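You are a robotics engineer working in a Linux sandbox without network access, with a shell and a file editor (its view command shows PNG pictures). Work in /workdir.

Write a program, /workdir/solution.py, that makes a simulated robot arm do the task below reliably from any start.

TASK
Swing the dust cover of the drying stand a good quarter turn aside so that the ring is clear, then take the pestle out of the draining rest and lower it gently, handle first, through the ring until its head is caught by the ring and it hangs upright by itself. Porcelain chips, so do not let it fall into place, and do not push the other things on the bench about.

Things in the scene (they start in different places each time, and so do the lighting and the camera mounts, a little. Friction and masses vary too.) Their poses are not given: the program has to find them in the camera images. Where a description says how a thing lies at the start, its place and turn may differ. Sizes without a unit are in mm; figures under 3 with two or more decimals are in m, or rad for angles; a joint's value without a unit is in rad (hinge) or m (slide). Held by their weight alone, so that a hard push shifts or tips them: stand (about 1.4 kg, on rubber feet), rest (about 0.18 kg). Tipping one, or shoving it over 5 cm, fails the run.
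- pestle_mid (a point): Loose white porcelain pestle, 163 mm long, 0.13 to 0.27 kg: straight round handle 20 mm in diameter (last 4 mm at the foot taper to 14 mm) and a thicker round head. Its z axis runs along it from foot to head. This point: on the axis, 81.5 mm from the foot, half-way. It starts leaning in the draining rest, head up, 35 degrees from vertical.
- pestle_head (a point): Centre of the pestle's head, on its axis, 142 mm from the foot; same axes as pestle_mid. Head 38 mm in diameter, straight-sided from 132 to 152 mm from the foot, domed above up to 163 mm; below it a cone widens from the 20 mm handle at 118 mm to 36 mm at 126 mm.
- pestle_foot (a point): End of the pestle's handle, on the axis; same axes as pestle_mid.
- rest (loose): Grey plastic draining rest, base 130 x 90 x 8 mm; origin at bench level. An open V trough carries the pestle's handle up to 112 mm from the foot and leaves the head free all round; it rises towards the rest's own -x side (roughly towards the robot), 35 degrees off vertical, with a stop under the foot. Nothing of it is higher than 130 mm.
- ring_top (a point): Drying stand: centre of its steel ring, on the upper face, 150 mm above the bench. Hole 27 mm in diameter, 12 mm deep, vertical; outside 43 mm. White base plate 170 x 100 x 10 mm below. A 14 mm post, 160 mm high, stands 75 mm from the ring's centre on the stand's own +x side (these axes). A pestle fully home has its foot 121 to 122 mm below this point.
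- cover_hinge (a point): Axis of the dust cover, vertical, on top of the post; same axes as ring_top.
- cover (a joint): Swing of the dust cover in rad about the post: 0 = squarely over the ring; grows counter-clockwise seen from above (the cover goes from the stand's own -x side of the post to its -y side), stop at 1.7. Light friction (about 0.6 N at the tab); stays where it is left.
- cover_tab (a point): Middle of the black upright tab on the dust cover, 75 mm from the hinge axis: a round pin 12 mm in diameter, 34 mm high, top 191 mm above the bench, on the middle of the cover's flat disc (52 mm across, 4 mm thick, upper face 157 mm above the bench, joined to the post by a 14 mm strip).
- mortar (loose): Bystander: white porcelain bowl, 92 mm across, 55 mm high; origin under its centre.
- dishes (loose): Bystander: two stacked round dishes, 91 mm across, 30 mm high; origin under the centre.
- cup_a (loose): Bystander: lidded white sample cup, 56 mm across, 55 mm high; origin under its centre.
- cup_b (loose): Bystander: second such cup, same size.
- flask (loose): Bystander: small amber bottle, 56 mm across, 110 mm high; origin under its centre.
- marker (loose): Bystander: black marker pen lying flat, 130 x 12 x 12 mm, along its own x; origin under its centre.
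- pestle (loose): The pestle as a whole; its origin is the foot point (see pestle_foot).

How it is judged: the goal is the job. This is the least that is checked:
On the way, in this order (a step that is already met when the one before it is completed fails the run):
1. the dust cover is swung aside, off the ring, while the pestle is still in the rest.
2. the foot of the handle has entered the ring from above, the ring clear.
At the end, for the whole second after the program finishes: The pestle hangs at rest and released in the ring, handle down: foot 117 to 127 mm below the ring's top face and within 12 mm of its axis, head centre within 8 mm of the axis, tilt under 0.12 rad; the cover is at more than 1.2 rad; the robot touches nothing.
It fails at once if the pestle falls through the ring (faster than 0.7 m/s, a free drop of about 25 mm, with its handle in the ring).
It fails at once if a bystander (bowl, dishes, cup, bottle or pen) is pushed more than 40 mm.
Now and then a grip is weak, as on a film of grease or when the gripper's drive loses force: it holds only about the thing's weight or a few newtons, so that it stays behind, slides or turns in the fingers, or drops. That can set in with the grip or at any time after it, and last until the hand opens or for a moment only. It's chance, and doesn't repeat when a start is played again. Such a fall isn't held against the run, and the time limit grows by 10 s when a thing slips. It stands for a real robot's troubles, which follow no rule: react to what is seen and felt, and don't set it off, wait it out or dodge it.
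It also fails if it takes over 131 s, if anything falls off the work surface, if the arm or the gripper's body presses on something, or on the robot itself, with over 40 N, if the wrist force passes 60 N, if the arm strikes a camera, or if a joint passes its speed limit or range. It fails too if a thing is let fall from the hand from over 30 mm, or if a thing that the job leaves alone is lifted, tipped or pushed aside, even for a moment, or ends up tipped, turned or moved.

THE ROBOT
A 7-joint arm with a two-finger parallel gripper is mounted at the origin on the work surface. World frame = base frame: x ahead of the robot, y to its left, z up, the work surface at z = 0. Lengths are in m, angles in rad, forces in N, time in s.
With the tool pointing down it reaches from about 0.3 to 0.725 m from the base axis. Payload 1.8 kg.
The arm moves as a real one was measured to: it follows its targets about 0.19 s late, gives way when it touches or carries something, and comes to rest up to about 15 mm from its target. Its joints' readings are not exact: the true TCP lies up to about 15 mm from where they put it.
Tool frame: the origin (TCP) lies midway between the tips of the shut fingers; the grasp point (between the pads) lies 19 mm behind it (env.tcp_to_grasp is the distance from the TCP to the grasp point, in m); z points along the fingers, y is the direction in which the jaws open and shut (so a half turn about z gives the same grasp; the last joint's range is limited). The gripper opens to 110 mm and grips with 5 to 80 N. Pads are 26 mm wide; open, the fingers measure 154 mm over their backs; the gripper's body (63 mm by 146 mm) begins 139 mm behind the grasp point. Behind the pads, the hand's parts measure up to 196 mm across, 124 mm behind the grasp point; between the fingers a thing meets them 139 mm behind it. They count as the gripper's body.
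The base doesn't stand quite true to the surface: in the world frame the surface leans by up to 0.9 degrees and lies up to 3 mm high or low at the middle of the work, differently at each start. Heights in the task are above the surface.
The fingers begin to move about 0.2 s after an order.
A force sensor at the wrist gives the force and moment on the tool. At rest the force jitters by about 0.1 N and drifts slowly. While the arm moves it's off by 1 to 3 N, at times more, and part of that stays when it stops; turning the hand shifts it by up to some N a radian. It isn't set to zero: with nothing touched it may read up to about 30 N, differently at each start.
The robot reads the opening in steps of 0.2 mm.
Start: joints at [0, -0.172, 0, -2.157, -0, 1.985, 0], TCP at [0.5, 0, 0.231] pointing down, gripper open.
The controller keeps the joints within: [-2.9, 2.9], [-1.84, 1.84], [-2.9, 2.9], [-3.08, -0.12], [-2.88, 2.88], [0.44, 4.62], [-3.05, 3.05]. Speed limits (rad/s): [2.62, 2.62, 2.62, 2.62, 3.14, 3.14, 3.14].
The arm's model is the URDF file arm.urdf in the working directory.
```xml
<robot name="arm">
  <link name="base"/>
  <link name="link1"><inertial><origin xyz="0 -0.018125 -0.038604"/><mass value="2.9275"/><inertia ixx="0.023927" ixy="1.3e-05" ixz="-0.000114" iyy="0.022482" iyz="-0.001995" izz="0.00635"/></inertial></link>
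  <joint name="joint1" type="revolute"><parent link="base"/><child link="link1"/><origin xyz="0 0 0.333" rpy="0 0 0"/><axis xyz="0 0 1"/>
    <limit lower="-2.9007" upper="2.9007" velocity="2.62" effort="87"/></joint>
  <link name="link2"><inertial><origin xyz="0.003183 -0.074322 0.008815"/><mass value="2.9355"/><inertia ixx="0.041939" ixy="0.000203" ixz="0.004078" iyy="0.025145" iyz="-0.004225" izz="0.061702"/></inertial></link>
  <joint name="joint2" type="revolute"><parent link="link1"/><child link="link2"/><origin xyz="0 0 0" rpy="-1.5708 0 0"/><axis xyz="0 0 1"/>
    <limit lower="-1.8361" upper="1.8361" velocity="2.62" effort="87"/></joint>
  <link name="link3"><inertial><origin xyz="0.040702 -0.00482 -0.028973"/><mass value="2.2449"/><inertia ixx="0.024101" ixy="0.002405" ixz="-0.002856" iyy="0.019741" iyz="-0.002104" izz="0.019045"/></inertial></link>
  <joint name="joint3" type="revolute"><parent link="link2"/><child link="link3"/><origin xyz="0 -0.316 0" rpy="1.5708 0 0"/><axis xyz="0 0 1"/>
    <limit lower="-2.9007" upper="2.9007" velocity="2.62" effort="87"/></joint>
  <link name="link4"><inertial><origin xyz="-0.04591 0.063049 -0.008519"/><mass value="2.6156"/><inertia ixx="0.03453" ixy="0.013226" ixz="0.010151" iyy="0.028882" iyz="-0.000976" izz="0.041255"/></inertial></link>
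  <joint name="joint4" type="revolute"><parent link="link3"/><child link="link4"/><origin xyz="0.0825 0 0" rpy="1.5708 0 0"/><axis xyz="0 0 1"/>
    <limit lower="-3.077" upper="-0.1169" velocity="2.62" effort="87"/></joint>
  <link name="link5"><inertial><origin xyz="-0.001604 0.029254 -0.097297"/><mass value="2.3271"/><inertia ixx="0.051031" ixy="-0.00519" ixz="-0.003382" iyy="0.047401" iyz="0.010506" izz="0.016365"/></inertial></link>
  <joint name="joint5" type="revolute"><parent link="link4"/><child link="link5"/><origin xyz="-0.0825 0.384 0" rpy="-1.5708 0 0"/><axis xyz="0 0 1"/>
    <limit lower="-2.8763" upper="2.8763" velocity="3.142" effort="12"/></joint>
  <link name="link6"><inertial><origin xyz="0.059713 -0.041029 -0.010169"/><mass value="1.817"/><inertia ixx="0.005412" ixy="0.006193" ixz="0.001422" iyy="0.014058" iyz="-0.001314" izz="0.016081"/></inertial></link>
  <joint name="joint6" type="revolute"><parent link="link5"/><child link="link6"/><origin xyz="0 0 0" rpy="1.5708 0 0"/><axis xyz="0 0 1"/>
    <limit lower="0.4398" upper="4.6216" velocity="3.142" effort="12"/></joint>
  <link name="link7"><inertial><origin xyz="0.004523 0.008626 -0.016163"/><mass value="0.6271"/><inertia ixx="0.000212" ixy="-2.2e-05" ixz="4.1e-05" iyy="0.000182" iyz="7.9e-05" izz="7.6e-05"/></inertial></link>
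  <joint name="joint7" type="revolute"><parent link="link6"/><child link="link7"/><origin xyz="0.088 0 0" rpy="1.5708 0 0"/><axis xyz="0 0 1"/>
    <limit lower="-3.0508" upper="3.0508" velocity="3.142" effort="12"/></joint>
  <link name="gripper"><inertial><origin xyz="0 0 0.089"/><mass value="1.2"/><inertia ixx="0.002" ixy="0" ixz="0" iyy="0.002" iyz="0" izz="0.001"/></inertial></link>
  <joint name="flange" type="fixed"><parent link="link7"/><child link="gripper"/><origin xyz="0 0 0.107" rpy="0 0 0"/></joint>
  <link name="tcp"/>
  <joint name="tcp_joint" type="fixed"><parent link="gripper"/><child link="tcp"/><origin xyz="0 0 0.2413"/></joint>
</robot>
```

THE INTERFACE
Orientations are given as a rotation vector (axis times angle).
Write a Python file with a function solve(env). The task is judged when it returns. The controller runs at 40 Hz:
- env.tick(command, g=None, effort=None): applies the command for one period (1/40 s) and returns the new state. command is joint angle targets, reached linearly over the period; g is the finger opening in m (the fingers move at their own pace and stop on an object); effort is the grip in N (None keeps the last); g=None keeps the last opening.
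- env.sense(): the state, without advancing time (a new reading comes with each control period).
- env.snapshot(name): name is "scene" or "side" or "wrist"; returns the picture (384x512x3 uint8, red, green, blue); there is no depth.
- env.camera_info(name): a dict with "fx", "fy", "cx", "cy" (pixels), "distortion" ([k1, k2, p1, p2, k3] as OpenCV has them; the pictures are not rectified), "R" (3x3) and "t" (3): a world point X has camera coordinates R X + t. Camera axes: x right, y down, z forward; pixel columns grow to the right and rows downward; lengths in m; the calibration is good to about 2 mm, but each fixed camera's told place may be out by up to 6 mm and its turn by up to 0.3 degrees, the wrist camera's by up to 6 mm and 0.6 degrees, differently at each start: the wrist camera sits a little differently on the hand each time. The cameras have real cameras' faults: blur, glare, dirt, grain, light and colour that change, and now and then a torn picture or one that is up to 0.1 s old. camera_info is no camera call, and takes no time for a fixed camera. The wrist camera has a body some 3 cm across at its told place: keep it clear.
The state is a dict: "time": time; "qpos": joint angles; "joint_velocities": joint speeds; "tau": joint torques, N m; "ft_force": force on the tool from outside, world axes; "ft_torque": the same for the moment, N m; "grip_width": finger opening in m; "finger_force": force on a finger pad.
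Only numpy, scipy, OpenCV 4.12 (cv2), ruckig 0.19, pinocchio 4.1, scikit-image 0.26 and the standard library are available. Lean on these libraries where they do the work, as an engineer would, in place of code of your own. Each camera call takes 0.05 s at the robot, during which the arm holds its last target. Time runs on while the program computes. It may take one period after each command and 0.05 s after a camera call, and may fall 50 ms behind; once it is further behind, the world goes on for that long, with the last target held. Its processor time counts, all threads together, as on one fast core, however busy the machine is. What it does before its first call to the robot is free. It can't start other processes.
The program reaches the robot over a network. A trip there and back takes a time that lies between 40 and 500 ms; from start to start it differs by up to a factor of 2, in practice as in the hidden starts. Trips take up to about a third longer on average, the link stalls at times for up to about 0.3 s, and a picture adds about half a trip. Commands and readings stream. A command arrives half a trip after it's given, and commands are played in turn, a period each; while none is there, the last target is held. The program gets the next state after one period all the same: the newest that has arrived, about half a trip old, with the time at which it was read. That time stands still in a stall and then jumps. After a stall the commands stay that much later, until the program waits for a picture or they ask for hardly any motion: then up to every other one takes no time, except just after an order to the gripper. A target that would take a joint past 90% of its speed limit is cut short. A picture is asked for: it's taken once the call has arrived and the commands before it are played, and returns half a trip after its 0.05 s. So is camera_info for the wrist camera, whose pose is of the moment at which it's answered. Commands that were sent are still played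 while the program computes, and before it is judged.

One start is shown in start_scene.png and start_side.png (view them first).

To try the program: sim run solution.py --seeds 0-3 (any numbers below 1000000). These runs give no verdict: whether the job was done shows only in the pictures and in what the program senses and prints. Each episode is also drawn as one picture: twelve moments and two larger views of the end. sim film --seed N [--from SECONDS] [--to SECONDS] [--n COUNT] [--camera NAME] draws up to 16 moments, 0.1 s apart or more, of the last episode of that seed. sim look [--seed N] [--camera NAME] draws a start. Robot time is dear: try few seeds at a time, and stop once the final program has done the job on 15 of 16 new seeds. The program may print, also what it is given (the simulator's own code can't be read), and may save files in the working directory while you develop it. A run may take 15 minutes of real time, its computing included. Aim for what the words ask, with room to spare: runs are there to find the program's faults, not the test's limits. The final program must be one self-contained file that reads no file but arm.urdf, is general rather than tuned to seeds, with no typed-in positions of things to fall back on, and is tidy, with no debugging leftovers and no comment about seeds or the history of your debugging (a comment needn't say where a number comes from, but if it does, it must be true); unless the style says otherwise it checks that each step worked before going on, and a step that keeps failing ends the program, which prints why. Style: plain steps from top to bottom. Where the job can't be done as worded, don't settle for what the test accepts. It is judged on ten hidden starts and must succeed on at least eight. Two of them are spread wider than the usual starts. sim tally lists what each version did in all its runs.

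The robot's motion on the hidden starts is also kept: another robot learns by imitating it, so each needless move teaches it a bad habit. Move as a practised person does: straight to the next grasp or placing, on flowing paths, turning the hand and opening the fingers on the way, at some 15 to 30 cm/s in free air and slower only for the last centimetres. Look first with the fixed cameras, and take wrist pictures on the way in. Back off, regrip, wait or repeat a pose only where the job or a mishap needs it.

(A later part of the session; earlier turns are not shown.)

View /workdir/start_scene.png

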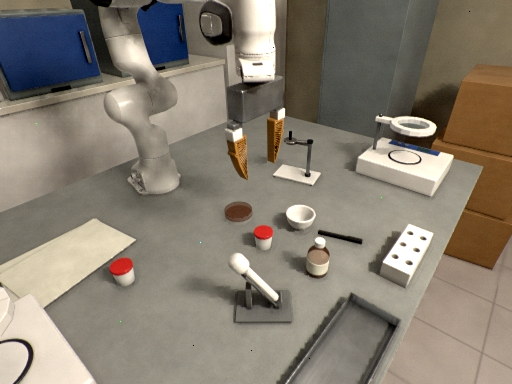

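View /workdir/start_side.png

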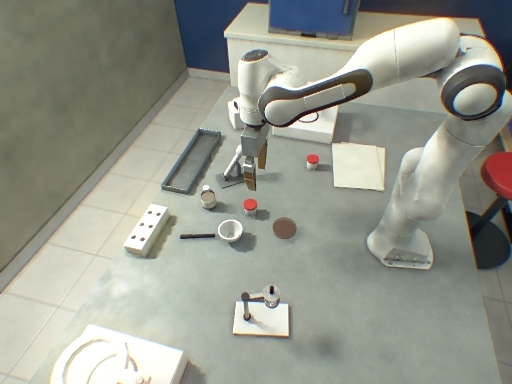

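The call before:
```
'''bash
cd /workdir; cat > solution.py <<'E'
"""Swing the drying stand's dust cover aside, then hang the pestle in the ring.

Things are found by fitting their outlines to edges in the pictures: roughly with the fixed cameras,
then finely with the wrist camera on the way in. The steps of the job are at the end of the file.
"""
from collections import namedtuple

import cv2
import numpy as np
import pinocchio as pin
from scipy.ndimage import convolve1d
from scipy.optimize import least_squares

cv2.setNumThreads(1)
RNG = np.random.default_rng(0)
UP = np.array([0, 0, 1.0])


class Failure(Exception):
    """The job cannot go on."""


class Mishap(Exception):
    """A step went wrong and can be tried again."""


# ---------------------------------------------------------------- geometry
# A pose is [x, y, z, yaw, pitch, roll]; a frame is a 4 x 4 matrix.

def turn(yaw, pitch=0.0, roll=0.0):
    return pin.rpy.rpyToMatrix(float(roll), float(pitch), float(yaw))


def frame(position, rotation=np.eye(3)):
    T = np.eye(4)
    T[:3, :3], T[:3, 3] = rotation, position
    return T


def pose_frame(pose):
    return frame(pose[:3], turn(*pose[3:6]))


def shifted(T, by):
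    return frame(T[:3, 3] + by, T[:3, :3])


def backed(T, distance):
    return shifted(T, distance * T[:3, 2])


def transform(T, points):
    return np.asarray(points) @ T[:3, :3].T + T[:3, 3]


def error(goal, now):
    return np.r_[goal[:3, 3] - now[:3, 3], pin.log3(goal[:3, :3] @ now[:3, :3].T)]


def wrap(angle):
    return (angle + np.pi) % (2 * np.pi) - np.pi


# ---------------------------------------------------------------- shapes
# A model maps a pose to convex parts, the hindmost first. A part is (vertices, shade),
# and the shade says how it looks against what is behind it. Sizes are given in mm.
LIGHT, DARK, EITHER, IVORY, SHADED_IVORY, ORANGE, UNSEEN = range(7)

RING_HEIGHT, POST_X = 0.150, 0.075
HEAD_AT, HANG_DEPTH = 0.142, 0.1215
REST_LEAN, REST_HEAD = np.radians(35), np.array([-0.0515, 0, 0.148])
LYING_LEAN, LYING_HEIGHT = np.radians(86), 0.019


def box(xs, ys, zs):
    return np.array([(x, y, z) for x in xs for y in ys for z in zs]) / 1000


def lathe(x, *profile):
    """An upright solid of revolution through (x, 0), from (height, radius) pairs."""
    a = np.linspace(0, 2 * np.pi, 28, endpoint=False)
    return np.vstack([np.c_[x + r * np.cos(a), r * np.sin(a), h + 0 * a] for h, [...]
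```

View /workdir/dev/b.png

```text
0 [-0.  0. -0. -0.] [-0.  0.  0. -8.] [[0.59, 0.58, 0.19], [0.35, 0.16, 0.15, 0.1]] slant 12 dyaw -0.00 [ 0.346 -0.417  0.009 -2.619 -0.071  2.601  0.154] [1.55 0.13]
1 [-1.  1. -0. -1.] [-0. -0. -0.  5.] [[0.6, 0.34, 0.27], [0.44, 0.44, 0.2, 0.19]] slant 12 dyaw 0.00 [-0.214 -0.68  -0.012 -2.821 -0.028  2.543  0.043] [1.56 0.08]
2 [ 2.  0.  0. -6.] [-0. -1. -0.  5.] [[0.6, 0.22, 0.19], [0.38, 0.21, 0.17, 0.17]] slant 12 dyaw 0.00 [ 0.628 -0.148  0.014 -2.287 -0.469  2.287  1.347] [1.39 0.08]
3 [ 0. -1.  0.  0.] [-0. -1. -0. 12.] [[0.64, 0.36, 0.21], [0.4, 0.22, 0.15, 0.1]] slant 12 dyaw 0.00 [-0.74  -0.118 -0.011 -2.295  0.407  2.445 -0.988] [1.42 0.08]
4 [ 1.  1.  0. -3.] [  0.   2.  -0. -22.] [[0.6, 0.13, 0.12], [0.34, 0.24, 0.19, 0.09]] slant 12 dyaw -0.00 [ 0.606 -0.417  0.035 -2.531 -0.457  2.198  1.497] [1.35 0.07]
5 [-1. -1. -0.  8.] [ 0. -2.  1. 16.] [[0.61, 0.6, 0.59], [0.37, 0.22, 0.2, 0.15]] slant 12 dyaw 0.00 [-0.352 -0.337  0.028 -2.533 -0.317  2.526  0.74 ] [1.3  0.06]
6 [-3.  2. -0. -3.] [ 1. -1.  0. -1.] [[0.59, 0.59, 0.32], [0.37, 0.23, 0.2, 0.11]] slant 12 dyaw -0.00 [ 0.753 -0.289  0.028 -2.451 -0.425  2.395  1.107] [1.33 0.07]
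7 [ 1. -0. -0. -3.] [-1.  1. -0.  2.] [[0.64, 0.59, 0.23], [0.42, 0.21, 0.16, 0.14]] slant 12 dyaw 0.00 [-0.622 -0.246 -0.022 -2.38   0.476  2.222 -1.495] [1.45 0.08]
8 [ 1. -1.  0.  4.] [ -1.   2.  -0. -15.] [[0.63, 0.23, 0.21], [0.37, 0.16, 0.13, 0.12]] slant 12 dyaw -0.00 [ 0.605 -0.413  0.038 -2.564 -0.431  2.355  1.194] [1.48 0.07]
9 [-1.  3. -0.  4.] [-1.  1. -0. -5.] [[0.61, 0.6, 0.31], [0.39, 0.21, 0.17, 0.13]] slant 12 dyaw 0.00 [-0.897 -0.104 -0.009 -2.223  0.474  2.179 -1.553] [1.42 0.08]
10 [-0. -0. -0.  1.] [-1.  1. -0. -1.] [[0.54, 0.15, 0.12], [0.36, 0.12, 0.11, 0.08]] slant 12 dyaw 0.00 [ 0.594 -0.571  0.044 -2.716 -0.319  2.456  0.818] [1.41 0.07]
11 [ 0. -0.  0.  1.] [ 1. -1. -0.  1.] [[0.44, 0.14, 0.11], [0.33, 0.28, 0.25, 0.08]] slant 12 dyaw -0.00 [ 0.968 -0.047  0.004 -2.136 -0.457  2.046  1.788] [1.44 0.08]
12 [-0.  2.  0. -4.] [-1.  1. -0. -1.] [[0.62, 0.62, 0.21], [0.4, 0.18, 0.15, 0.13]] slant 12 dyaw 0.00 [-0.365 -0.697  0.084 -2.829  0.171  2.527 -0.23 ] [1.41 0.08]
13 [ 1. -0. -0. -1.] [ -0.   3.  -0. -17.] [[0.63, 0.61, 0.21], [0.4, 0.2, 0.14, 0.14]] slant 24 dyaw -0.40 [-0.392 -0.598 -0.005 -2.65   0.041  2.24  -0.198] [1.45 0.12]
14 [-0. -0. -0. 13.] [-1.  0. -0.  3.] [[0.64, 0.6, 0.28], [0.28, 0.19, 0.11, 0.11]] slant 12 dyaw 0.00 [-0.62  -0.029 -0.003 -2.133  0.472  2.167 -1.544] [1.49 0.1 ]
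15 [ 1. -1.  0. -0.] [-1. -0. -0. 11.] [[0.59, 0.59, 0.18], [0.43, 0.39, 0.3, 0.14]] slant 12 dyaw 0.00 [ 0.627 -0.43   0.027 -2.623 -0.231  2.557  0.531] [1.47 0.08]
16 [ 0.  1. -0. -2.] [ 0. -1.  0.  1.] [[0.64, 0.64, 0.28], [0.36, 0.32, 0.21, 0.09]] slant 12 dyaw -0.00 [-0.627 -0.237 -0.021 -2.36   0.47   2.189 -1.542] [1.41 0.08]
17 [-1. -1. -0.  3.] [ 1. -1.  0.  9.] [[0.61, 0.61, 0.35], [0.31, 0.3, 0.2, 0.17]] slant 12 dyaw -0.00 [ 0.835 -0.729 -0.183 -2.815 -0.453  2.414  0.75 ] [1.4  0.08]
18 [ 0.  2.  0. -4.] [ 5. -1.  1.  9.] [[0.63, 0.62, 0.35], [0.46, 0.42, 0.19, 0.12]] slant 12 dyaw 0.00 [-0.552 -0.608 -0.051 -2.725  0.4    2.338 -1.136] [1.44 0.07]
19 [ 0. -1. -0.  1.] [-0.  1. -0.  8.] [[0.65, 0.43, 0.2], [0.39, 0.2, 0.11, 0.1]] slant 12 dyaw 0.00 [-0.451 -0.405 -0.033 -2.586  0.319  2.509 -0.751] [1.47 0.09]
20 [-0. -0.  0.  0.] [ 0. -0.  0.  5.] [[0.65, 0.64, 0.5], [0.41, 0.24, 0.16, 0.12]] slant 12 dyaw 0.00 [-0.889  0.127  0.01  -1.918  0.449  2.018 -1.734] [1.49 0.08]
21 [ 0.  1. -0. -2.] [-0.  0.  0. -8.] [[0.57, 0.56, 0.16], [0.32, 0.23, 0.19, 0.12]] slant 12 dyaw -0.00 [ 0.602 -0.099  0.01  -2.241 -0.455  2.328  1.241] [1.52 0.08]
22 [-0. -0. -0.  1.] [ 1. -1. -0.  9.] [[0.63, 0.63, 0.55], [0.36, 0.22, 0.21, 0.11]] slant 12 dyaw 0.00 [-0.597 -0.059 -0.006 -2.196  0.457  2.313 -1.268] [1.43 0.07]
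23 [-0.  1. -0. -3.] [ -1.   2.   0. -17.] [[0.5, 0.13, 0.11], [0.38, 0.28, 0.23, 0.11]] slant 12 dyaw 0.26 [ 0.762 -0.213  0.02  -2.387 -0.403  2.44   0.995] [1.43 0.08]
```

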